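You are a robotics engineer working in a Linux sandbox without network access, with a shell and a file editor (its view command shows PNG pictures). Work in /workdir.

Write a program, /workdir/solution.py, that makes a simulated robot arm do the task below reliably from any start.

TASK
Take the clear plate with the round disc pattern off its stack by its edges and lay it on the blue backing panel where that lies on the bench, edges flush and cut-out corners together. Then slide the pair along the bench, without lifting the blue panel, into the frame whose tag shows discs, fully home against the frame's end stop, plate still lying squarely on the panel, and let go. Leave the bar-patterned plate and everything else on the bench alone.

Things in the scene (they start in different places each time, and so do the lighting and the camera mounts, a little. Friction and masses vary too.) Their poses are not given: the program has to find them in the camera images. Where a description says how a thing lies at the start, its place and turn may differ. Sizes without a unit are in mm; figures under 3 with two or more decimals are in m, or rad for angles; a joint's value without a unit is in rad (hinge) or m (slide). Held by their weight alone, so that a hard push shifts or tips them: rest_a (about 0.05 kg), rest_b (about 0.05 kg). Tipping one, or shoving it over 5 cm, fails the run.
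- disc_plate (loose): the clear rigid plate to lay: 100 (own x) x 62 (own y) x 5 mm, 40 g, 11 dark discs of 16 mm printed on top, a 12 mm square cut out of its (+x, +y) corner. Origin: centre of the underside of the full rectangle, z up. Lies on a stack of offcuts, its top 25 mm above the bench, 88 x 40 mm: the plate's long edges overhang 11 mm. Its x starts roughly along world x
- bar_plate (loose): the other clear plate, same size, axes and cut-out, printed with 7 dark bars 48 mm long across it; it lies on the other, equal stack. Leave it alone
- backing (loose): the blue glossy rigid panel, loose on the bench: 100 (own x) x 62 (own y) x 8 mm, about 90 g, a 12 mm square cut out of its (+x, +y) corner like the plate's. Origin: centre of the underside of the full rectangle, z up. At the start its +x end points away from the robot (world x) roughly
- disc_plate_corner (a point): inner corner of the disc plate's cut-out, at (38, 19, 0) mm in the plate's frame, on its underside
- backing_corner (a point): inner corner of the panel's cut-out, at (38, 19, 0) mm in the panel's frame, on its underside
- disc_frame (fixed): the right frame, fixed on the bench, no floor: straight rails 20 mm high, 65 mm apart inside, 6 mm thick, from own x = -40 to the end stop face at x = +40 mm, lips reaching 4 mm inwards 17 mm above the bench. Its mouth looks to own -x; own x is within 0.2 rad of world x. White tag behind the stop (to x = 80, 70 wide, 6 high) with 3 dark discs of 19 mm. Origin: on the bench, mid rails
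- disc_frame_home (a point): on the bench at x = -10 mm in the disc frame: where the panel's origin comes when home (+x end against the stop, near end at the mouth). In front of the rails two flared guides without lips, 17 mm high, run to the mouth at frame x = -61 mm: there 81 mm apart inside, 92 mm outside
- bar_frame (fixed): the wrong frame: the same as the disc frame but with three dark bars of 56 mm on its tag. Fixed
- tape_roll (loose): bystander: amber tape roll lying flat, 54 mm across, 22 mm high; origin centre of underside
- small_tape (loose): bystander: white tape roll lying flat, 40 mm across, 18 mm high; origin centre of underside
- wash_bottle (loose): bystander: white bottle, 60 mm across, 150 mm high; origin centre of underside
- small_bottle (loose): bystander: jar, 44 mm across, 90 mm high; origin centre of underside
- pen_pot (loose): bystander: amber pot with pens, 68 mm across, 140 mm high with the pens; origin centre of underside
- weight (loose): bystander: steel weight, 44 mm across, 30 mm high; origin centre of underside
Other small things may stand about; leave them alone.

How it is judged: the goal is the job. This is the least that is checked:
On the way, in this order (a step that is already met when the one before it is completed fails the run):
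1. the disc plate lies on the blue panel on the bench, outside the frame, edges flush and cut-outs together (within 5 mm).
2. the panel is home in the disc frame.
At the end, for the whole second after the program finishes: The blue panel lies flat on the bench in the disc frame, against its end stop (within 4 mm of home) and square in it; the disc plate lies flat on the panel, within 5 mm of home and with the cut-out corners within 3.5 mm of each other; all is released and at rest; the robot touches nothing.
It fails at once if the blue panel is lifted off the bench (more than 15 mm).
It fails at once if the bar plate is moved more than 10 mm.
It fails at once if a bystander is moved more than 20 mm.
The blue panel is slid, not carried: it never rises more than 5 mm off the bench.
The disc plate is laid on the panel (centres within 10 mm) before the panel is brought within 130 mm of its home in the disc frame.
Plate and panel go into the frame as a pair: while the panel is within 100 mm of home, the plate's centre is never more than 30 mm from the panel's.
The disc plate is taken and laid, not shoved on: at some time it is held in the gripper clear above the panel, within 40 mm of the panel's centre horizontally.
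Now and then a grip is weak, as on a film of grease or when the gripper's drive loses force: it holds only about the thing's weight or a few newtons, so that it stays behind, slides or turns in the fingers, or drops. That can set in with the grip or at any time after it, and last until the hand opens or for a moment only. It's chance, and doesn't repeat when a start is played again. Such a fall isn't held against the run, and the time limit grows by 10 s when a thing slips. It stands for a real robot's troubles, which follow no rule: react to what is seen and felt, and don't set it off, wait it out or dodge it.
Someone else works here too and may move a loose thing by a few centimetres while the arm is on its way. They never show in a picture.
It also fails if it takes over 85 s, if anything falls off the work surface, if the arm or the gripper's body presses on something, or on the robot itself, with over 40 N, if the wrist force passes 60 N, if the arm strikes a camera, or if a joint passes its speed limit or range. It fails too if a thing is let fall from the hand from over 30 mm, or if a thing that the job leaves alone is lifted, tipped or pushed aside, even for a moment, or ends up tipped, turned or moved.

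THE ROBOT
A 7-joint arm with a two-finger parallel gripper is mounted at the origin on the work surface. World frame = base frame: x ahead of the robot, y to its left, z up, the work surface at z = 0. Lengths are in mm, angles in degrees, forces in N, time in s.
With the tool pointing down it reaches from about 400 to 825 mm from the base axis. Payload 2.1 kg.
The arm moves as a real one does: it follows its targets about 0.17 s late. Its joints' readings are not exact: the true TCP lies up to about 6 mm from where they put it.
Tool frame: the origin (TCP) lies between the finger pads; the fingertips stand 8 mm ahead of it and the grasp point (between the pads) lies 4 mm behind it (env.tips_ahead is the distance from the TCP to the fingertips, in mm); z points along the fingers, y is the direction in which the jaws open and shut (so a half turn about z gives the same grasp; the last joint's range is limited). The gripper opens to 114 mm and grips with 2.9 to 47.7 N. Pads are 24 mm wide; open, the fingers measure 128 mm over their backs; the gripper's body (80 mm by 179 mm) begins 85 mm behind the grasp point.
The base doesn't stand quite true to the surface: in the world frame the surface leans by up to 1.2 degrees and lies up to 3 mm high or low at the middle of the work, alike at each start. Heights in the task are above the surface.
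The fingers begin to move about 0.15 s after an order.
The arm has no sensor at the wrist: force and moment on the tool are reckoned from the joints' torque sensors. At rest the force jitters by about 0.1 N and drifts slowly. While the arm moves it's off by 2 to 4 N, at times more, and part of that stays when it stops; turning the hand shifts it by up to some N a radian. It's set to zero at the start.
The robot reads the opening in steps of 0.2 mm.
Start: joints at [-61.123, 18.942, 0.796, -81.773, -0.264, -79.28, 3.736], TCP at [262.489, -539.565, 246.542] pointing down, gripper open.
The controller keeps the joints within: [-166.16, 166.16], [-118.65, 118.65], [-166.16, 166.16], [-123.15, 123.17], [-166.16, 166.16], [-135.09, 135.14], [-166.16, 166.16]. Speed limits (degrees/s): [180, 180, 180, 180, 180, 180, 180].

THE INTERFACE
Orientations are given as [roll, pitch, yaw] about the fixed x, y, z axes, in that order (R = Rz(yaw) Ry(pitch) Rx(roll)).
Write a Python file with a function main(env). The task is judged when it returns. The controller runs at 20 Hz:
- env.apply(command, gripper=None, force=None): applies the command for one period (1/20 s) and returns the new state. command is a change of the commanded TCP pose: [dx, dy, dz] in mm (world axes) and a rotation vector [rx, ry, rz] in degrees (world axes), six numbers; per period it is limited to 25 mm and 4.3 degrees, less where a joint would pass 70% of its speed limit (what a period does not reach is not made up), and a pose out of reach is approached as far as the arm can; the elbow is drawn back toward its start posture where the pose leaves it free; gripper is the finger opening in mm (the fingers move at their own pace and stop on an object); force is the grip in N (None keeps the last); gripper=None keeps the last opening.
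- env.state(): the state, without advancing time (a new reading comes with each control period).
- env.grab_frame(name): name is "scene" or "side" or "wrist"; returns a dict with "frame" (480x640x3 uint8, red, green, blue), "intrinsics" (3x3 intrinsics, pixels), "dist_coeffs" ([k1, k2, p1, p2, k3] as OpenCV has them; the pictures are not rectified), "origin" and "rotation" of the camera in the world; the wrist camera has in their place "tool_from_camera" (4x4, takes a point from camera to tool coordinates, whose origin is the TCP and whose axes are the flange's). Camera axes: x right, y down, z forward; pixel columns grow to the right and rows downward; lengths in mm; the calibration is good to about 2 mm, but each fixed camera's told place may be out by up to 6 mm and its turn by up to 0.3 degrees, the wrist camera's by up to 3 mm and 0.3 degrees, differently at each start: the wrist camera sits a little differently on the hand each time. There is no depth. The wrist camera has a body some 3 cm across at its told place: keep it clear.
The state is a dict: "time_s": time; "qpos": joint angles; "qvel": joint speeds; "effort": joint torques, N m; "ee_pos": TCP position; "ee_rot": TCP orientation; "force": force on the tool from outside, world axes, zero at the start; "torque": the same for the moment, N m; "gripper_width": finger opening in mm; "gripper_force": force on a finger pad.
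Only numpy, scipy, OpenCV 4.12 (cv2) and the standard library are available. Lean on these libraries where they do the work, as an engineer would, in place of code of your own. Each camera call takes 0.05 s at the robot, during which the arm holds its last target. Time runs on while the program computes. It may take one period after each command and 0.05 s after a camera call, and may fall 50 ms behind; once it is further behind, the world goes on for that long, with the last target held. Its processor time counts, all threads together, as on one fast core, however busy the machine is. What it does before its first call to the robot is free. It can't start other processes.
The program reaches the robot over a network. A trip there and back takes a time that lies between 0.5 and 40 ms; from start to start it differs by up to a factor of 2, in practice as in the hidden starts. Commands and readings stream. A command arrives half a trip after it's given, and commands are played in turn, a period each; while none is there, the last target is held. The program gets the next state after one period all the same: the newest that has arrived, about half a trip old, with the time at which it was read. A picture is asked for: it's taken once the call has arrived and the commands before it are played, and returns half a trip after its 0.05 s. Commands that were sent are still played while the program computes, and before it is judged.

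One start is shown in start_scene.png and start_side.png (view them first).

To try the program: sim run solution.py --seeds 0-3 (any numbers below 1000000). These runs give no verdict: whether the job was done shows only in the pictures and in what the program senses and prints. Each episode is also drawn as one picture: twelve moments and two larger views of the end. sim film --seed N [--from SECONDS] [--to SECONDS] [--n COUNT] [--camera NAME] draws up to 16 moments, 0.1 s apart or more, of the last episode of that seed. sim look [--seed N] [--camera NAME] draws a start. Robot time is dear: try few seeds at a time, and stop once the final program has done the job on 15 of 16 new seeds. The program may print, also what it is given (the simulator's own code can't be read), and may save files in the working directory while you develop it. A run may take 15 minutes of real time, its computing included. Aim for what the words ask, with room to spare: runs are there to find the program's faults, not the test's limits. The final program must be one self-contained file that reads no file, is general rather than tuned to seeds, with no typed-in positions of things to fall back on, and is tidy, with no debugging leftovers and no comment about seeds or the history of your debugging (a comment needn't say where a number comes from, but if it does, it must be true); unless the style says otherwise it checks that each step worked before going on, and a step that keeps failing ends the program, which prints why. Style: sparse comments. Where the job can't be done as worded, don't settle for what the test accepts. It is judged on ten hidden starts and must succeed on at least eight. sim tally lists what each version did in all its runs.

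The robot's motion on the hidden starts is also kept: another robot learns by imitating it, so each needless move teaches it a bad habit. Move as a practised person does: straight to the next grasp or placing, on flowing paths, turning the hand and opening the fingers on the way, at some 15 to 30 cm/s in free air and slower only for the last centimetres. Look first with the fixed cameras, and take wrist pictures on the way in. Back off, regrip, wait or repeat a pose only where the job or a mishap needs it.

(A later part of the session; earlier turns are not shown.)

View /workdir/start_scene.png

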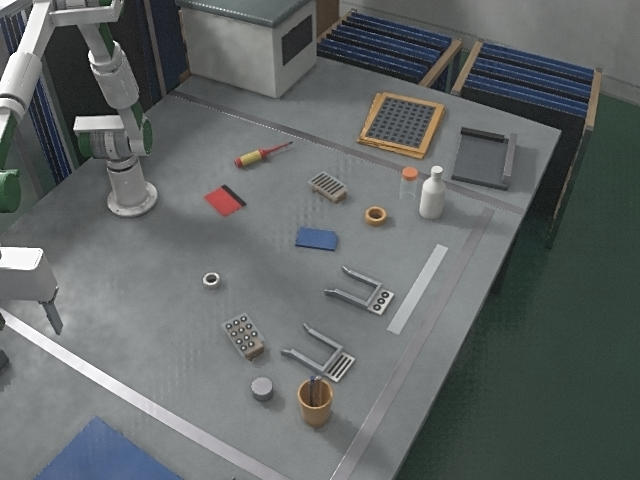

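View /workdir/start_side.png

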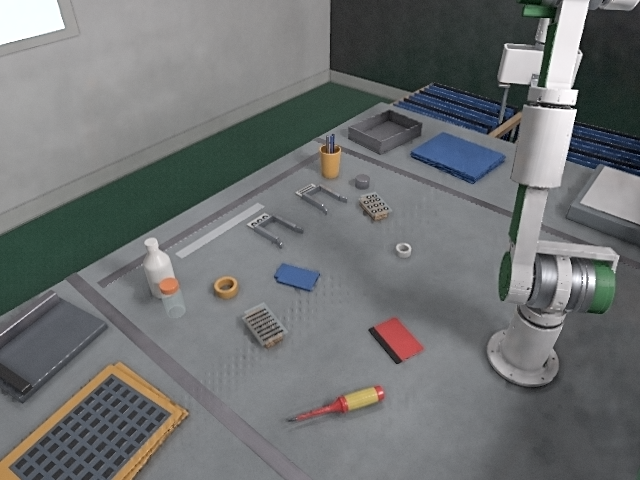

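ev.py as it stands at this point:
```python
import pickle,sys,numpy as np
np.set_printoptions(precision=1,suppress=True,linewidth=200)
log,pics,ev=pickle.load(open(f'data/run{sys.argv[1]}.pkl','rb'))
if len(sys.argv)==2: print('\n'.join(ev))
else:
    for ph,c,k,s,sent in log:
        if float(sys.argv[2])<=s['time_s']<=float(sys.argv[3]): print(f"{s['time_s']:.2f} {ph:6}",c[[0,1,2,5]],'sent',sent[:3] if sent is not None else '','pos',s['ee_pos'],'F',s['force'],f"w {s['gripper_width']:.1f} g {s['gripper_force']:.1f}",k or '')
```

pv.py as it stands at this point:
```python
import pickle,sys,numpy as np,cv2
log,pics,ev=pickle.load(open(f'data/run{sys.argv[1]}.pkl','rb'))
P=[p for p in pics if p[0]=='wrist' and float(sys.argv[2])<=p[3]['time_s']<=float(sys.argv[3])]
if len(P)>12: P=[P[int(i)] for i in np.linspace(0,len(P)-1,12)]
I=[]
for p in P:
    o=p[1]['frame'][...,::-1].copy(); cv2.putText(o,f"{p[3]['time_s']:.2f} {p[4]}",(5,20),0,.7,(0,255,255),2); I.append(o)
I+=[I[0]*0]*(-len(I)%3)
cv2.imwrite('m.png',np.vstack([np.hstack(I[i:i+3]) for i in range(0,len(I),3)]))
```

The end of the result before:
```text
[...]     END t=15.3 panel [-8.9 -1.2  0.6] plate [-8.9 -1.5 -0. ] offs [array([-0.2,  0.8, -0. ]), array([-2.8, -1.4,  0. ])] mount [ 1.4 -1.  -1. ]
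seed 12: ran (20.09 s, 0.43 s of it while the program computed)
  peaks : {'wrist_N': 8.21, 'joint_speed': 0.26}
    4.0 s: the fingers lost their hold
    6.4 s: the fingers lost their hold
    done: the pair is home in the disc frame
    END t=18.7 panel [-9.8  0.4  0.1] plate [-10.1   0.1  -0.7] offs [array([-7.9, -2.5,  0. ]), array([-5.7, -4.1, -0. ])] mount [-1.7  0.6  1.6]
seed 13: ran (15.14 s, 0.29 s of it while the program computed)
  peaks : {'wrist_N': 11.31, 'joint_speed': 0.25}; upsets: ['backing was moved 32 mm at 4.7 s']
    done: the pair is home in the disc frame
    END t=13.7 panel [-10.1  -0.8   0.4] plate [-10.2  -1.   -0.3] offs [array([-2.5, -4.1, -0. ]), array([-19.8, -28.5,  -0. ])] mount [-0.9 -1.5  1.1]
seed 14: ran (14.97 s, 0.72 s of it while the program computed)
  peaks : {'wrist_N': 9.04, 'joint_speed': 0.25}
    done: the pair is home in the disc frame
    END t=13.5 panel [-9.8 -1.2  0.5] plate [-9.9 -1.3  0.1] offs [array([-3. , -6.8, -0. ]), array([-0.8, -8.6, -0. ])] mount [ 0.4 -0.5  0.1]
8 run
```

```bash
cd /workdir; python3 ev.py 12 | head -40; python3 ev.py 12 2.6 4.3 | cut -c1-150; python3 pv.py 12 2 10.5; cat > st.py <<'E'
import pickle,sys,re,numpy as np
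np.set_printoptions(precision=1,suppress=True,linewidth=200)
for sd in sys.argv[1:]:
    log,pics,ev=pickle.load(open(f'data/run{sd}.pkl','rb'))
    ph=' '.join(e.replace(' == ',':') for e in ev if '==' in e and 'init' not in e)
    r=[]
    for name in ('lay','feel','drag','push'):
        F=np.array([l[3]['force'] for l in log if l[0]==name])
        if len(F): r.append(f"{name} {np.ptp(F,axis=0)}")
    i=[k for k,e in enumerate(ev) if '== slide' in e]
    print(sd,ph,'\n    ',*r,'q4',round(min(l[3]['qpos'][3] for l in log),1),'pics',len(pics)-5,re.findall(r'misfit \S+',' '.join(ev[i[0]-3:i[0]])) if i else '')
E
python3 st.py 7 8 9 10 11 12 13 14
```

View /workdir/m.png

```text
0.00 == __init__
0.62 == take
2.27   look True [ 519.  -194.2   23.3   -0.3    0.1  -22.9] hand [ 456.6 -285.1  132.3    0.     4.   -34.1]
2.58   look True [ 518.1 -194.1   22.5   -0.1    0.7  -22.9] hand [ 495.8 -227.9  101.3   -0.1    5.3  -27.4]
2.90   look True [ 518.1 -194.    22.2    0.2    0.4  -23. ] hand [ 518.7 -194.7   75.2    0.1    5.8  -23. ]
3.22   look True [ 518.1 -194.    22.5    0.1    0.4  -23. ] hand [ 518.5 -194.6   44.    -0.     6.   -23.1]
3.32 == grip
3.67 == lay
4.02 == search
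4.47   look True [ 518.  -192.8   22.7    0.2    0.4  -22.9] hand [ 517.8 -193.7   54.5   -0.     6.   -23.1]
4.47   see_panel False 
4.47 == take
4.74   look True [ 518.1 -192.8   23.2    0.     0.3  -22.9] hand [ 517.8 -193.7   56.2   -0.     6.   -23.1]
5.06   look True [ 517.8 -192.6   22.8    0.1    0.6  -22.9] hand [ 518.6 -193.8   77.1   -0.     6.4  -23.1]
5.37   look True [ 518.  -192.7   23.1    0.1    0.3  -22.9] hand [ 520.6 -193.3   66.7    0.     7.5  -23. ]
5.67 == grip
6.02 == lay
6.37 == search
6.83   look True [ 516.8 -191.6   22.8    0.1    0.4  -23.1] hand [ 517.6 -192.4   55.2   -0.     8.1  -23. ]
6.83   see_panel False 
6.83 == take
7.14   look True [ 516.9 -191.7   23.4    0.1    0.3  -23.1] hand [ 517.5 -192.4   58.7   -0.     8.1  -23. ]
7.46   look True [ 516.6 -191.5   22.6    0.3    0.6  -23.1] hand [ 518.  -192.4   79.4   -0.     7.9  -23.1]
7.77   look True [ 516.8 -191.6   23.1    0.1    0.4  -23.1] hand [ 519.  -192.1   67.1    0.     7.6  -23.2]
8.07 == grip
8.42 == lay
9.88   look True [454.1 -31.4  50.3   0.2   0.2  11.4] hand [454.  -31.8  61.   -0.    7.9  11.4]
9.88   see_panel True [413.2  70.8  34.5] z -4.3 misfit 125.4 inframe [-268.6 -117.2   44.3]
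10.20   look True [427.6  34.   49.4   0.3   0.2  26.2] hand [427.6  33.5  60.   -0.    7.9  26.1]
10.20   see_panel True [413.7  69.8  33.8] z -4.7 misfit 46.0 inframe [-268.  -118.1   43.7]
10.51   look True [415.8  69.   40.8   0.2   0.   33.5] hand [415.7  68.5  51.3  -0.1   7.7  33.4]
10.51   see_panel True [414.3  67.   33.5] z -3.8 misfit 36.6 inframe [-266.9 -120.8   43.3]
10.86 == feel
11.27   look True [413.6  66.4   5.    0.    0.4  33.3] hand [413.6  65.9  15.4  -0.1   8.1  33.2]
11.27   see_panel True [414.6  67.3  33.7] z -3.5 misfit 1.5 inframe [-267.9 -119.8   43.5]
11.27   see_frame False 
11.27 == slide
11.27 == pinch
11.97 == grip
12.27 == drag
2.63 take   [ 4.5  6.5 -7.7  0.8] sent [ 513.2 -202.2   86.2] pos [ 507.7 -205.9   92.2] F [-0.4  2.5 -0.4] w 76.1 g 0.0 
2.68 take   [ 0.6  1.1 -4.3  0.1] sent [ 517.7 -195.7   78.6] pos [ 510.3 -203.1   89. ] F [-0.8 -1.6  0.9] w 76.1 g 0.0 
2.73 take   [ 0.   0.4 -4.8  0. ] sent [ 518.2 -194.6   74.3] pos [ 512.8 -200.7   85.1] F [-0.5 -0.5  0.3] w 76.1 g 0.0 
2.78 take   [-0.1  0.1 -5.2  0. ] sent [ 518.2 -194.2   69.5] pos [ 515.2 -197.6   80.7] F [-1.6 -0.7  0.9] w 76.1 g 0.0 
2.83 take   [-0.   0.  -5.5 -0. ] sent [ 518.1 -194.1   64.3] pos [ 518.2 -194.9   76.5] F [ 0.1 -0.5  0.2] w 76.1 g 0.0 
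2.95 take   [  0.    0.  -12.5  -0. ] sent [ 518.1 -194.1   58.8] pos [ 519.8 -194.3   66.3] F [ 0.2 -0.3  0.3] w 76.1 g 0.0 
3.00 take   [ 0.   0.  -4.6 -0. ] sent [ 518.1 -194.1   46.2] pos [ 519.9 -194.7   62.1] F [ 0.  -1.2  1.5] w 76.1 g 0.0 
3.05 take   [ 0.   0.  -3.7 -0. ] sent [ 518.1 -194.    41.7] pos [ 519.7 -194.8   56.3] F [ 0.  -1.3  0.7] w 76.1 g 0.0 
3.10 take   [ 0.   0.  -2.7 -0. ] sent [ 518.1 -194.    38. ] pos [ 519.  -194.7   50.3] F [-0.3 -0.9  1. ] w 76.1 g 0.0 
3.15 take   [ 0.   0.  -1.7 -0. ] sent [ 518.1 -194.    35.3] pos [ 518.5 -194.6   45.1] F [-0.8 -1.3 -0. ] w 76.1 g 0.0 
3.27 take   [ 0.  0. -1.  0.] sent [ 518.1 -194.    33.5] pos [ 518.  -194.7   37.2] F [-1.4 -0.2  0.8] w 76.1 g 0.0 
3.32 take   [0. 0. 0. 0.] sent [ 518.1 -194.    32.6] pos [ 518.  -194.6   35.5] F [-1.3 -0.7  1.1] w 76.1 g 0.0 
3.37 grip   [0. 0. 0. 0.] sent [ 518.1 -194.    32.6] pos [ 518.1 -194.5   34.4] F [-1.7 -0.9  0.7] w 76.1 g 0.0 {'gripper': 48.0, 'force': 20.0}
3.42 grip   [0. 0. 0. 0.] sent [ 518.1 -194.    32.6] pos [ 518.2 -194.4   33.7] F [-1.1 -0.6  0.8] w 76.1 g 0.0 
3.47 grip   [0. 0. 0. 0.] sent [ 518.1 -194.    32.6] pos [ 518.1 -194.2   33.2] F [-1.6 -0.7  0.9] w 76.1 g 0.0 
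3.52 grip   [0. 0. 0. 0.] sent [ 518.1 -194.    32.6] pos [ 517.9 -194.1   32.9] F [-1.5 -0.3  1. ] w 73.8 g 0.0 
3.57 grip   [0. 0. 0. 0.] sent [ 518.1 -194.    32.6] pos [ 517.7 -194.    32.6] F [-1.2 -0.2  0.9] w 68.5 g 0.0 
3.62 grip   [0. 0. 0. 0.] sent [ 518.1 -194.    32.6] pos [ 517.4 -193.8   32.3] F [-0.8  0.   0.9] w 62.4 g 0.0 
3.67 grip   [0. 0. 0. 0.] sent [ 518.1 -194.    32.6] pos [ 517.3 -193.8   32.3] F [-0.2 -0.2  2.8] w 61.6 g 20.0 
3.72 lay    [0.  0.  0.2 0. ] sent [ 518.1 -194.    32.6] pos [ 517.3 -193.8   32.3] F [ 0.1 -0.3  2.9] w 61.6 g 20.0 
3.77 lay    [0.  0.  1.1 0. ] sent [ 518.1 -194.    32.7] pos [ 517.3 -193.8   32.3] F [ 0.1 -0.6  2.5] w 61.6 g 20.0 
3.82 lay    [0.  0.  2.6 0. ] sent [ 518.1 -194.    33.8] pos [ 517.1 -193.7   32.2] F [-0.6 -0.7  0.7] w 61.8 g 6.3 
3.87 lay    [0.  0.  4.1 0. ] sent [ 518.1 -194.    36.4] pos [ 516.7 -193.4   32.4] F [-0.  -0.2 -0.1] w 62.0 g 2.3 
3.92 lay    [0.  0.  5.1 0. ] sent [ 518.1 -194.    40.5] pos [ 516.4 -193.3   33.1] F [-0.7 -0.3 -0.5] w 62.0 g 2.1 
3.97 lay    [-0.   0.   5.2  0. ] sent [ 518.1 -194.    45.7] pos [ 516.2 -193.2   34.6] F [-1.1 -0.5 -1.5] w 61.8 g 2.0 
4.02 lay    [-0.1  0.2  4.3  0. ] sent [ 518.1 -194.    50.8] pos [ 516.1 -193.4   37.8] F [-1.6 -0.5 -0.9] w 56.3 g 0.0 
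4.07 search [0. 0. 0. 0.] sent [ 518.1 -193.8   55.2] pos [ 516.6 -193.7   42.3] F [-0.5 -0.2 -1. ] w 50.8 g 0.0 {'gripper': 76.0, 'force': None}
4.12 search [0. 0. 0. 0.] sent [ 518.1 -193.8   55.2] pos [ 517.2 -194.    46.7] F [-1.2 -1.1 -0.2] w 49.0 g 0.0 
4.17 search [0. 0. 0. 0.] sent [ 518.1 -193.8   55.2] pos [ 517.7 -194.1   50. ] F [-0.8 -0.4 -0.5] w 48.3 g 0.0 
4.22 search [0. 0. 0. 0.] sent [ 518.1 -193.8   55.2] pos [ 517.9 -194.    52. ] F [-0.5 -0.3 -0.6] w 50.6 g 0.0 
4.27 search [0. 0. 0. 0.] sent [ 518.1 -193.8   55.2] pos [ 517.9 -193.9   53.1] F [-0.3 -0.2 -0.5] w 55.7 g 0.0 
7 0.79:take 3.43:grip 3.78:lay 6.14:feel 6.76:slide 6.76:pinch 7.46:grip 7.76:drag 10.55:slide 10.55:pinch 11.15:grip 11.50:drag 12.31:push 14.51:feel 
     lay [2.7 3.3 2.9] feel [7.6 3.  5.6] drag [ 8.8  3.  10.2] push [9.6 4.9 7.9] q4 -121.3 pics 16 ['misfit 1.2']
8 0.72:take 4.92:grip 5.28:lay 7.97:feel 8.59:slide 8.59:pinch 9.19:grip 9.49:drag 11.53:push 13.72:feel 
     lay [1.8 4.1 3.6] feel [10.5  3.3  7.5] drag [6.6 5.  7.3] push [8.8 4.6 8.6] q4 -122.1 pics 14 ['misfit 0.3']
9 0.67:take 3.07:grip 3.42:lay 5.91:feel 6.33:slide 6.33:pinch 6.97:grip 7.28:drag 9.22:push 11.38:feel 
     lay [3.5 3.5 4.3] feel [5.  1.8 6.9] drag [5.3 1.6 8.2] push [8.8 2.5 5.9] q4 -118.2 pics 13 ['misfit 1.0']
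10 0.72:take 5.19:grip 5.54:lay 8.04:feel 8.51:slide 8.51:pinch 9.11:grip 9.41:drag 12.26:push 14.46:feel 
     lay [3.2 4.3 3.6] feel [6.  2.5 5.7] drag [ 6.6  4.1 11. ] push [9.4 4.8 7. ] q4 -121.7 pics 15 ['misfit 0.7']
11 0.93:take 5.00:grip 5.35:lay 8.07:feel 8.53:slide 8.53:pinch 9.18:grip 9.48:drag 11.66:push 13.86:feel 
     lay [5.  5.3 4. ] feel [8.5 1.9 6.2] drag [ 5.8  4.7 10. ] push [12.8  4.7  9.7] q4 -122.2 pics 17 ['misfit 0.4']
12 0.62:take 3.32:grip 3.67:lay 4.02:search 4.47:take 5.67:grip 6.02:lay 6.37:search 6.83:take 8.07:grip 8.42:lay 10.86:feel 11.27:slide 11.27:pinch 11.97:grip 12.27:drag 15.06:push 17.26:feel 
     lay [5.  5.2 4.5] feel [7.3 2.  5.4] drag [6.7 2.8 9.9] push [10.2  3.   7. ] q4 -122.1 pics 24 ['misfit 1.5']
13 0.47:take 2.58:grip 2.92:lay 6.38:feel 6.94:slide 6.94:pinch 7.59:grip 7.89:drag 10.00:push 12.30:feel 
     lay [3.1 4.6 5. ] feel [6.3 2.2 5.3] drag [5.6 2.3 8. ] push [ 9.1  4.2 10.9] q4 -122.4 pics 15 ['misfit 2.0']
14 0.91:take 3.51:grip 3.86:lay 6.22:feel 6.73:slide 6.73:pinch 7.38:grip 7.68:drag 9.92:push 12.12:feel 
     lay [2.8 5.2 3.6] feel [5.2 1.3 8.5] drag [4.8 4.8 6.7] push [8.4 3.1 9. ] q4 -121.3 pics 14 ['misfit 0.7']
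```

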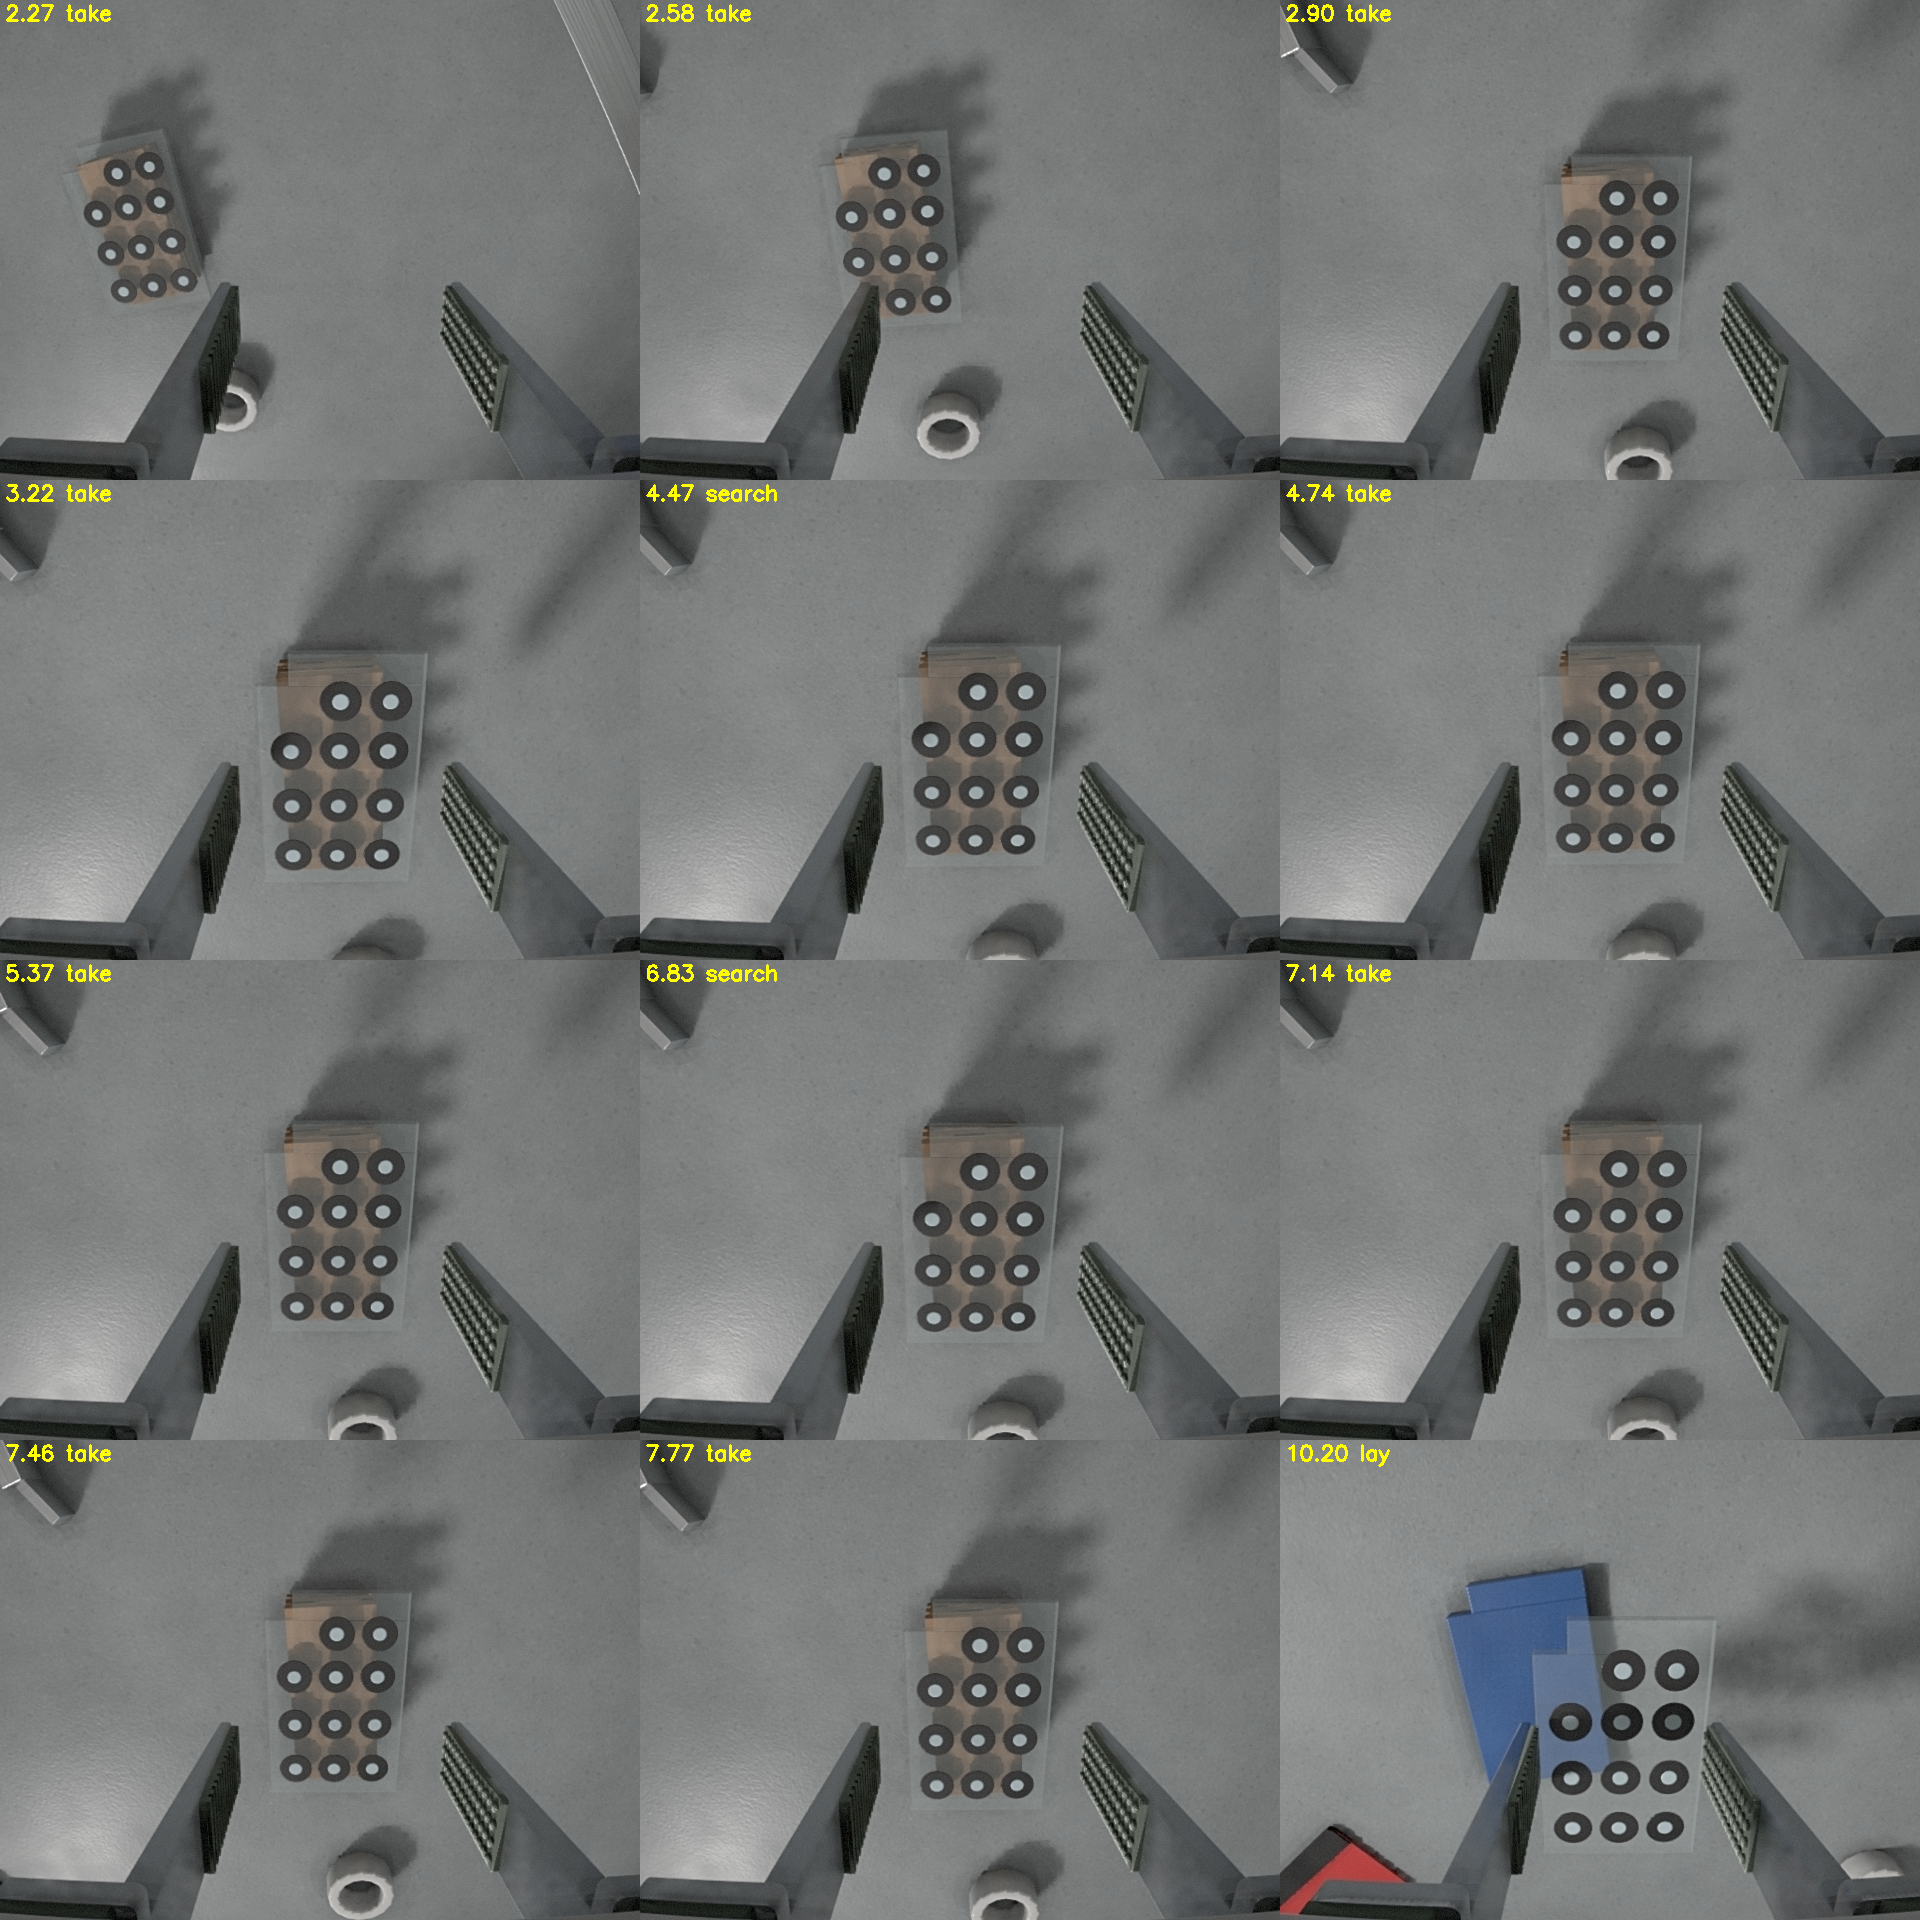

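```bash
cd /workdir; python3 ev.py 12 5.9 6.45 | cut -c1-150; python3 ev.py 7 | tail -32;  python3 ev.py 7 9.7 11.0| cut -c1-150; python3 ev.py 11 12.4 14.6| cut -c1-150
```

```text
5.92 grip   [0. 0. 0. 0.] sent [ 518.  -192.7   33.6] pos [ 518.  -192.8   33.9] F [-0.7 -1.   0.6] w 68.5 g 0.0 
5.97 grip   [0. 0. 0. 0.] sent [ 518.  -192.7   33.6] pos [ 517.9 -192.7   33.7] F [-0.2 -0.2  0.6] w 62.4 g 0.4 
6.02 grip   [0. 0. 0. 0.] sent [ 518.  -192.7   33.6] pos [ 517.9 -192.8   33.7] F [-0.1 -0.2  1.7] w 61.2 g 20.0 
6.07 lay    [0.  0.  0.2 0. ] sent [ 518.  -192.7   33.6] pos [ 517.9 -192.8   33.7] F [ 0.4 -0.3  2.1] w 61.2 g 20.0 
6.12 lay    [0.  0.  1.1 0. ] sent [ 518.  -192.7   33.7] pos [ 517.9 -192.7   33.7] F [ 0.7 -0.6  2.5] w 61.2 g 20.0 
6.17 lay    [0.  0.  2.6 0. ] sent [ 518.  -192.7   34.8] pos [ 517.8 -192.7   33.7] F [ 0.4 -0.4  2. ] w 61.2 g 15.0 
6.22 lay    [0.  0.  4.1 0. ] sent [ 518.  -192.7   37.4] pos [ 517.2 -192.4   33.6] F [ 0.2 -1.   0.2] w 61.8 g 2.8 
6.27 lay    [0.  0.  5.1 0. ] sent [ 518.  -192.7   41.5] pos [ 516.1 -192.    33.9] F [-0.2 -1.1 -0.2] w 62.0 g 1.7 
6.32 lay    [-0.   0.   5.1  0. ] sent [ 518.  -192.7   46.6] pos [ 515.2 -191.7   35. ] F [ 0.2 -1.2 -1.5] w 61.8 g 1.6 
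6.37 lay    [-0.1  0.2  4.2  0. ] sent [ 518.  -192.7   51.7] pos [ 515.1 -191.8   38.2] F [ 0.1 -1.7 -1. ] w 56.5 g 0.0 
6.42 search [0. 0. 0. 0.] sent [ 517.9 -192.5   55.9] pos [ 515.7 -192.1   42.7] F [ 0.5 -1.1 -1.2] w 51.0 g 0.0 {'gripper': 76.0, 'force': None}
6.76   look True [433.4  25.8   4.6  -0.    0.4 -14.9] hand [431.7  26.1  14.7  -0.1   4.1 -15. ]
6.76   see_panel True [434.7  25.7 -14.9] z -4.0 misfit 1.2 inframe [-240.8 -159.9   -5.2]
6.76   see_frame False 
6.76 == slide
6.76 == pinch
7.46 == grip
7.76 == drag
8.28   look True [443.2  34.9   4.6  -0.1   0.6 -14.9] hand [434.5  37.    7.2  -0.1   2.1 -14.9]
8.28   see_frame False 
8.74   look True [495.6  84.6   4.9  -0.    0.5 -11.7] hand [486.8  86.2   7.5  -0.1   2.  -11.7]
8.74   see_frame False 
9.05   look True [534.  116.5   5.1  -0.    0.5  -9.6] hand [525.1 117.8   7.8  -0.1   1.9  -9.6]
9.05   see_frame False 
9.37   look True [569.  148.7   5.3  -0.    0.6  -8.6] hand [560.1 149.8   8.   -0.1   2.   -8.6]
9.37   see_frame True [701.8 141.4 -11.1] prior [699.1 142.6  -9.7]
9.83   look True [600.8 161.6   5.6  -0.    0.6 -10.8] hand [592.  163.1   8.3  -0.    2.  -10.8]
9.83   see_frame True [701.6 141.9 -10.9] prior [699.1 142.6  -9.7]
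10.55   look True [625.2 158.5   5.8  -0.    0.5 -10.4] hand [616.4 159.9   8.4  -0.2   2.6 -10.5]
10.55   see_panel True [626.2 158.2 -10.3] z -2.7 misfit 1.0 inframe [-77.1   1.7   0.6]
10.55   see_frame True [701.6 142.2 -10.9] prior [699.1 142.6  -9.7]
10.55 == slide
10.55 == pinch
11.15 == grip
11.50 == drag
12.31   look True [628.1 157.8   6.2  -0.2   1.  -10.9] hand [618.9 159.4   8.9  -0.    0.1 -11. ]
12.31   see_panel True [628.4 157.7 -10.9] z -2.0 misfit 0.3 inframe [-74.9   1.3   0. ]
12.31   see_frame True [701.2 142.3 -10.9] prior [699.1 142.6  -9.7]
12.31 == push
14.51 == feel
16.07   look True [691.9 144.5   6.   -0.3   0.1 -11.3] hand [625.2 157.4  59.1   0.1  -0.2 -11.1]
16.07   see_panel True [692.  144.3 -11.2] z -3.2 misfit 1.2 inframe [-9.4  0.3 -0.2]
16.07   see_frame True [700.5 141.9 -11.4] prior [699.1 142.6  -9.7]
9.72 drag   [ 2.1 -0.3  0.1 -0. ] sent [595.8 161.2   7.2] pos [588.6 162.5   8.2] F [-5.1  0.2  5.8] w 61.8 g 12.0 
9.77 drag   [ 2.1 -0.4  0.  -0. ] sent [598.  160.9   7.2] pos [591.3 163.    8.3] F [-4.3  0.7  6. ] w 61.8 g 12.0 
9.88 drag   [ 4.8 -0.7  0.   0. ] sent [600.  160.5   7.3] pos [596.4 163.8   8.3] F [-3.6  1.   5.7] w 61.8 g 12.0 
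9.93 drag   [ 2.  -0.2  0.   0.1] sent [604.8 159.8   7.3] pos [597.8 163.9   8.3] F [-4.   1.1  5.8] w 61.8 g 12.0 
9.98 drag   [ 2.  -0.3  0.   0. ] sent [606.8 159.6   7.4] pos [599.9 164.2   8.3] F [-4.2  1.5  5.4] w 61.8 g 12.0 
10.03 drag   [ 2.  -0.3  0.   0. ] sent [608.8 159.3   7.4] pos [602.1 164.4   8.4] F [-3.8  1.8  5.6] w 61.8 g 12.0 
10.08 drag   [ 2.1 -0.4  0.   0. ] sent [610.8 159.    7.5] pos [604.2 164.5   8.4] F [-4.3  1.9  5.3] w 61.8 g 12.0 
10.13 drag   [ 2.1 -0.4  0.   0. ] sent [612.9 158.6   7.5] pos [606.3 164.5   8.4] F [-4.4  2.3  4.5] w 61.8 g 12.0 
10.18 drag   [ 2.1 -0.4  0.   0. ] sent [615.  158.3   7.5] pos [608.3 164.5   8.4] F [-5.1  1.4  3.6] w 61.8 g 12.0 
10.23 drag   [ 2.1 -0.4  0.   0. ] sent [617.  157.9   7.6] pos [609.7 163.7   8.4] F [-5.6  2.   4.7] w 61.8 g 12.0 
10.28 drag   [ 1.9 -0.3  0.   0. ] sent [619.1 157.6   7.6] pos [611.6 162.7   8.4] F [-5.8  1.3  6.4] w 61.8 g 12.0 
10.33 drag   [ 1.4 -0.2  0.1  0. ] sent [621.  157.2   7.6] pos [613.5 161.5   8.4] F [-6.   0.2  6.5] w 61.8 g 12.0 
10.38 drag   [ 1.  -0.2  0.1  0. ] sent [622.4 157.    7.6] pos [615.8 160.4   8.5] F [-7.   1.6  5.8] w 61.8 g 12.0 
10.43 drag   [ 0.6 -0.1  0.   0. ] sent [623.4 156.8   7.7] pos [616.2 159.9   8.4] F [-8.8  1.4  8.5] w 62.0 g 12.0 
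10.48        [0.  0.  0.1 0. ] sent [624.  156.7   7.7] pos [616.3 159.9   8.4] F [-10.2   1.2   9.9] w 62.0 g 12.0 {'gripper': 76.0, 'force': None}
10.60 pinch  [0. 0. 0. 0.] sent [624.  156.7   7.8] pos [616.6 159.8   8.3] F [-11.6   0.8  10. ] w 62.0 g 12.0 
10.65 pinch  [0. 0. 0. 0.] sent [624.  156.7   7.8] pos [621.  160.4   7.3] F [-2.5  1.5  1.1] w 64.9 g 0.8 
10.70 pinch  [-0.1  0.   0.   0. ] sent [624.  156.7   7.8] pos [623.5 160.6   7.5] F [-2.7 -0.4  0.3] w 70.2 g 0.0 
10.75 pinch  [-0.4  0.2  0.   0. ] sent [623.9 156.7   7.9] pos [624.6 161.3   7.4] F [-4.4  2.1  0.2] w 74.1 g 0.1 
10.80 pinch  [-0.9  0.4  0.   0.1] sent [623.6 156.9   7.9] pos [624.5 160.9   7.4] F [-3.5  2.1  1.2] w 75.3 g 0.4 
10.85 pinch  [-1.3  0.6  0.   0.1] sent [622.7 157.3   7.9] pos [624.6 160.5   7.4] F [-2.7  2.2  0.5] w 75.7 g 0.1 
10.90 pinch  [-1.6  0.7  0.1  0.1] sent [621.4 157.8   7.9] pos [624.9 160.1   7.3] F [-1.9  2.5  2.1] w 75.9 g 0.5 
10.95 pinch  [-1.5  0.6  0.1  0.1] sent [619.8 158.5   8. ] pos [625.2 160.1   7.2] F [-1.3  3.9  2.8] w 75.9 g 1.1 
11.00 pinch  [-1.1  0.5  0.   0.1] sent [618.3 159.1   8.1] pos [624.5 160.    7.2] F [0.3 3.5 1.1] w 75.9 g 0.7 
12.41 push   [-4.1  0.4  0.1 -0. ] sent [522.2 -67.2   8.2] pos [535.6 -69.    6.7] F [3.8 0.9 1.6] w 76.1 g 0.0 
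12.46 push   [-2.9  0.3  0.1 -0. ] sent [518.2 -66.9   8.3] pos [528.1 -68.6   6.7] F [3.5 2.  0.5] w 76.1 g 0.0 
12.51 push   [-1.7  0.2  0.  -0. ] sent [515.3 -66.6   8.4] pos [522.3 -68.3   6.9] F [ 1.9  0.7 -0.2] w 76.1 g 0.0 {'gripper': 40.0, 'force': None}
12.56 push   [-0.8  0.1  0.  -0. ] sent [513.6 -66.4   8.5] pos [519.  -68.    7.3] F [3.  0.4 0.3] w 76.1 g 0.0 
12.61 push   [-0.2  0.   0.  -0. ] sent [512.7 -66.4   8.5] pos [516.3 -67.6   7.7] F [ 3.6  0.3 -0.1] w 76.1 g 0.0 
12.66 push   [-0.  0.  0. -0.] sent [512.5 -66.3   8.5] pos [514.5 -67.2   7.9] F [ 2.6  0.5 -1.1] w 74.5 g 0.0 
12.71 push   [0. 0. 0. 0.] sent [512.5 -66.3   8.5] pos [513.4 -66.9   8.1] F [ 3.3 -0.1 -0.9] w 69.6 g 0.0 
12.76 push   [ 0. -0.  0.  0.] sent [512.5 -66.3   8.5] pos [512.8 -66.6   8.2] F [ 3.5  0.  -0.6] w 63.4 g 0.0 
12.81 push   [ 0.2 -0.   0.   0. ] sent [512.6 -66.3   8.5] pos [512.5 -66.6   8.3] F [ 3.3 -0.  -0.4] w 56.9 g 0.0 
12.86 push   [ 0.6 -0.   0.   0. ] sent [512.8 -66.4   8.5] pos [512.4 -66.7   8.4] F [ 3.2  0.3 -0.2] w 50.4 g 0.0 
12.91 push   [ 1.1 -0.1  0.   0. ] sent [513.4 -66.4   8.5] pos [512.4 -66.8   8.4] F [ 3.   0.6 -0.3] w 44.1 g 0.0 
12.96 push   [ 1.8 -0.1  0.   0. ] sent [514.6 -66.5   8.5] pos [512.7 -66.9   8.4] F [ 3.2  0.6 -0.7] w 41.4 g 0.0 
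13.01 push   [ 2.5 -0.2  0.   0. ] sent [516.4 -66.6   8.5] pos [513.2 -67.1   8.4] F [ 2.9  1.  -0.3] w 40.6 g 0.0 
13.06 push   [ 3.2 -0.2  0.   0. ] sent [518.8 -66.8   8.5] pos [513.7 -67.    8.6] F [ 2.8  1.4 -0.6] w 40.2 g 0.0 
13.11 push   [ 3.8 -0.3  0.   0. ] sent [522.  -67.    8.5] pos [514.1 -66.7   9.1] F [1.7 1.4 0.8] w 40.0 g 0.0 
13.16 push   [ 4.4 -0.3  0.   0. ] sent [525.9 -67.3   8.5] pos [516.9 -66.6   9.3] F [1.3 1.  0.1] w 40.0 g 0.0 
13.21 push   [ 4.8 -0.4  0.   0. ] sent [530.2 -67.7   8.5] pos [520.1 -66.6   9.4] F [0.4 0.8 1. ] w 40.0 g 0.4 
13.26 push   [ 5.  -0.4  0.   0. ] sent [535.  -68.    8.5] pos [523.7 -66.7   9.3] F [ 0.1 -0.1  0.8] w 40.0 g 0.2 
13.31 push   [ 5.  -0.4  0.   0. ] sent [540.  -68.4   8.5] pos [528.2 -67.    9.2] F [1.5 0.9 0.9] w 40.0 g 0.2 
13.36 push   [ 5.  -0.4  0.   0. ] sent [544.9 -68.7   8.5] pos [532.9 -67.3   9.1] F [1.1 0.6 0.6] w 40.0 g 0.2 
13.41 push   [ 5.  -0.4  0.   0. ] sent [549.9 -69.1   8.5] pos [537.7 -67.8   9. ] F [1.6 1.1 0.7] w 40.0 g 0.2 
13.46 push   [ 4.9 -0.4  0.   0. ] sent [554.9 -69.5   8.5] pos [542.6 -68.1   8.8] F [1.5 1.4 0.8] w 40.0 g 0.2 
13.51 push   [ 4.6 -0.3  0.   0. ] sent [559.8 -69.8   8.5] pos [547.5 -68.6   8.7] F [0.8 0.2 1.2] w 40.0 g 0.2 
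13.56 push   [ 4.1 -0.3  0.   0. ] sent [564.3 -70.2   8.5] pos [552.4 -68.9   8.6] F [0.6 0.9 0.2] w 40.0 g 0.2 
13.61 push   [ 3.5 -0.3  0.   0. ] sent [568.4 -70.5   8.5] pos [557.2 -69.3   8.5] F [-0.2  0.1  1.2] w 40.0 g 0.2 
13.66 push   [ 2.8 -0.2  0.   0. ] sent [571.9 -70.7   8.5] pos [561.7 -69.7   8.5] F [1.6 0.2 0.5] w 40.0 g 0.2 
13.71 push   [ 2.1 -0.2  0.   0. ] sent [574.7 -70.9   8.5] pos [565.8 -70.    8.4] F [1.8 0.4 0. ] w 40.0 g 0.2 
13.76 push   [ 1.4 -0.1  0.   0. ] sent [576.8 -71.1   8.5] pos [569.4 -70.3   8.4] F [1.1 0.7 0.3] w 40.0 g 0.2 
13.81 push   [ 0.8 -0.1  0.   0. ] sent [578.2 -71.2   8.5] pos [572.3 -70.6   8.4] F [0.3 1.2 0.7] w 40.0 g 0.2 
13.86 push   [ 0.4 -0.   0.   0. ] sent [579.  -71.3   8.5] pos [574.7 -70.7   8.4] F [ 1.   1.4 -0.2] w 40.0 g 0.2 
13.91 feel   [ 0.5 -0.   0.   0. ] sent [579.4 -71.3   8.5] pos [576.4 -70.9   8.4] F [1.7 1.  0. ] w 40.0 g 0.2 
13.96 feel   [ 0.6 -0.   0.   0. ] sent [579.9 -71.3   8.5] pos [577.6 -70.9   8.4] F [1.7 1.1 0.3] w 40.0 g 0.2 
14.01 feel   [ 0.6 -0.   0.   0. ] sent [580.5 -71.4   8.5] pos [578.5 -71.    8.4] F [1.3 1.1 0.4] w 40.0 g 0.2 
14.06 feel   [ 0.6 -0.   0.   0. ] sent [581.1 -71.4   8.5] pos [579.2 -71.    8.4] F [1.3 1.1 0.6] w 40.0 g 0.2 
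14.11 feel   [ 0.6 -0.   0.   0. ] sent [581.7 -71.5   8.5] pos [579.9 -71.1   8.4] F [1.4 0.9 1.1] w 40.0 g 0.2 
14.16 feel   [ 0.6 -0.   0.   0. ] sent [582.4 -71.5   8.5] pos [580.6 -71.1   8.5] F [1.4 0.7 1.1] w 40.0 g 0.2 
14.21 feel   [ 0.6 -0.   0.   0. ] sent [583.  -71.6   8.5] pos [581.2 -71.2   8.5] F [1.3 1.5 1.3] w 40.0 g 0.5 
14.26 feel   [ 0.6 -0.   0.   0. ] sent [583.6 -71.6   8.5] pos [581.3 -71.2   8.4] F [0.3 1.6 2.8] w 40.0 g 0.9 
14.31 feel   [ 0.6 -0.   0.   0. ] sent [584.3 -71.7   8.5] pos [581.3 -71.2   8.4] F [-1.2  2.1  3.4] w 40.0 g 1.4 
14.36 feel   [ 0.6 -0.   0.   0. ] sent [584.9 -71.7   8.5] pos [581.3 -71.2   8.4] F [-2.2  2.5  4.8] w 40.0 g 2.0 
14.41 feel   [ 0.6 -0.   0.   0. ] sent [585.5 -71.8   8.5] pos [581.3 -71.2   8.4] F [-4.   2.2  6.2] w 40.0 g 2.7 
14.46 push   [-5.   0.4  0.   0. ] sent [586.2 -71.8   8.5] pos [581.4 -71.2   8.4] F [-4.9  2.2  7.7] w 40.0 g 3.4 
14.51 push   [-0.9  0.1  0.   0. ] sent [581.2 -71.4   8.5] pos [581.4 -71.2   8.4] F [-5.2  2.3  7.5] w 40.0 g 3.4 
14.56 push   [-1.8  0.1  0.   0. ] sent [580.3 -71.4   8.5] pos [581.4 -71.2   8.4] F [-5.1  2.2  8.6] w 40.0 g 3.5
```

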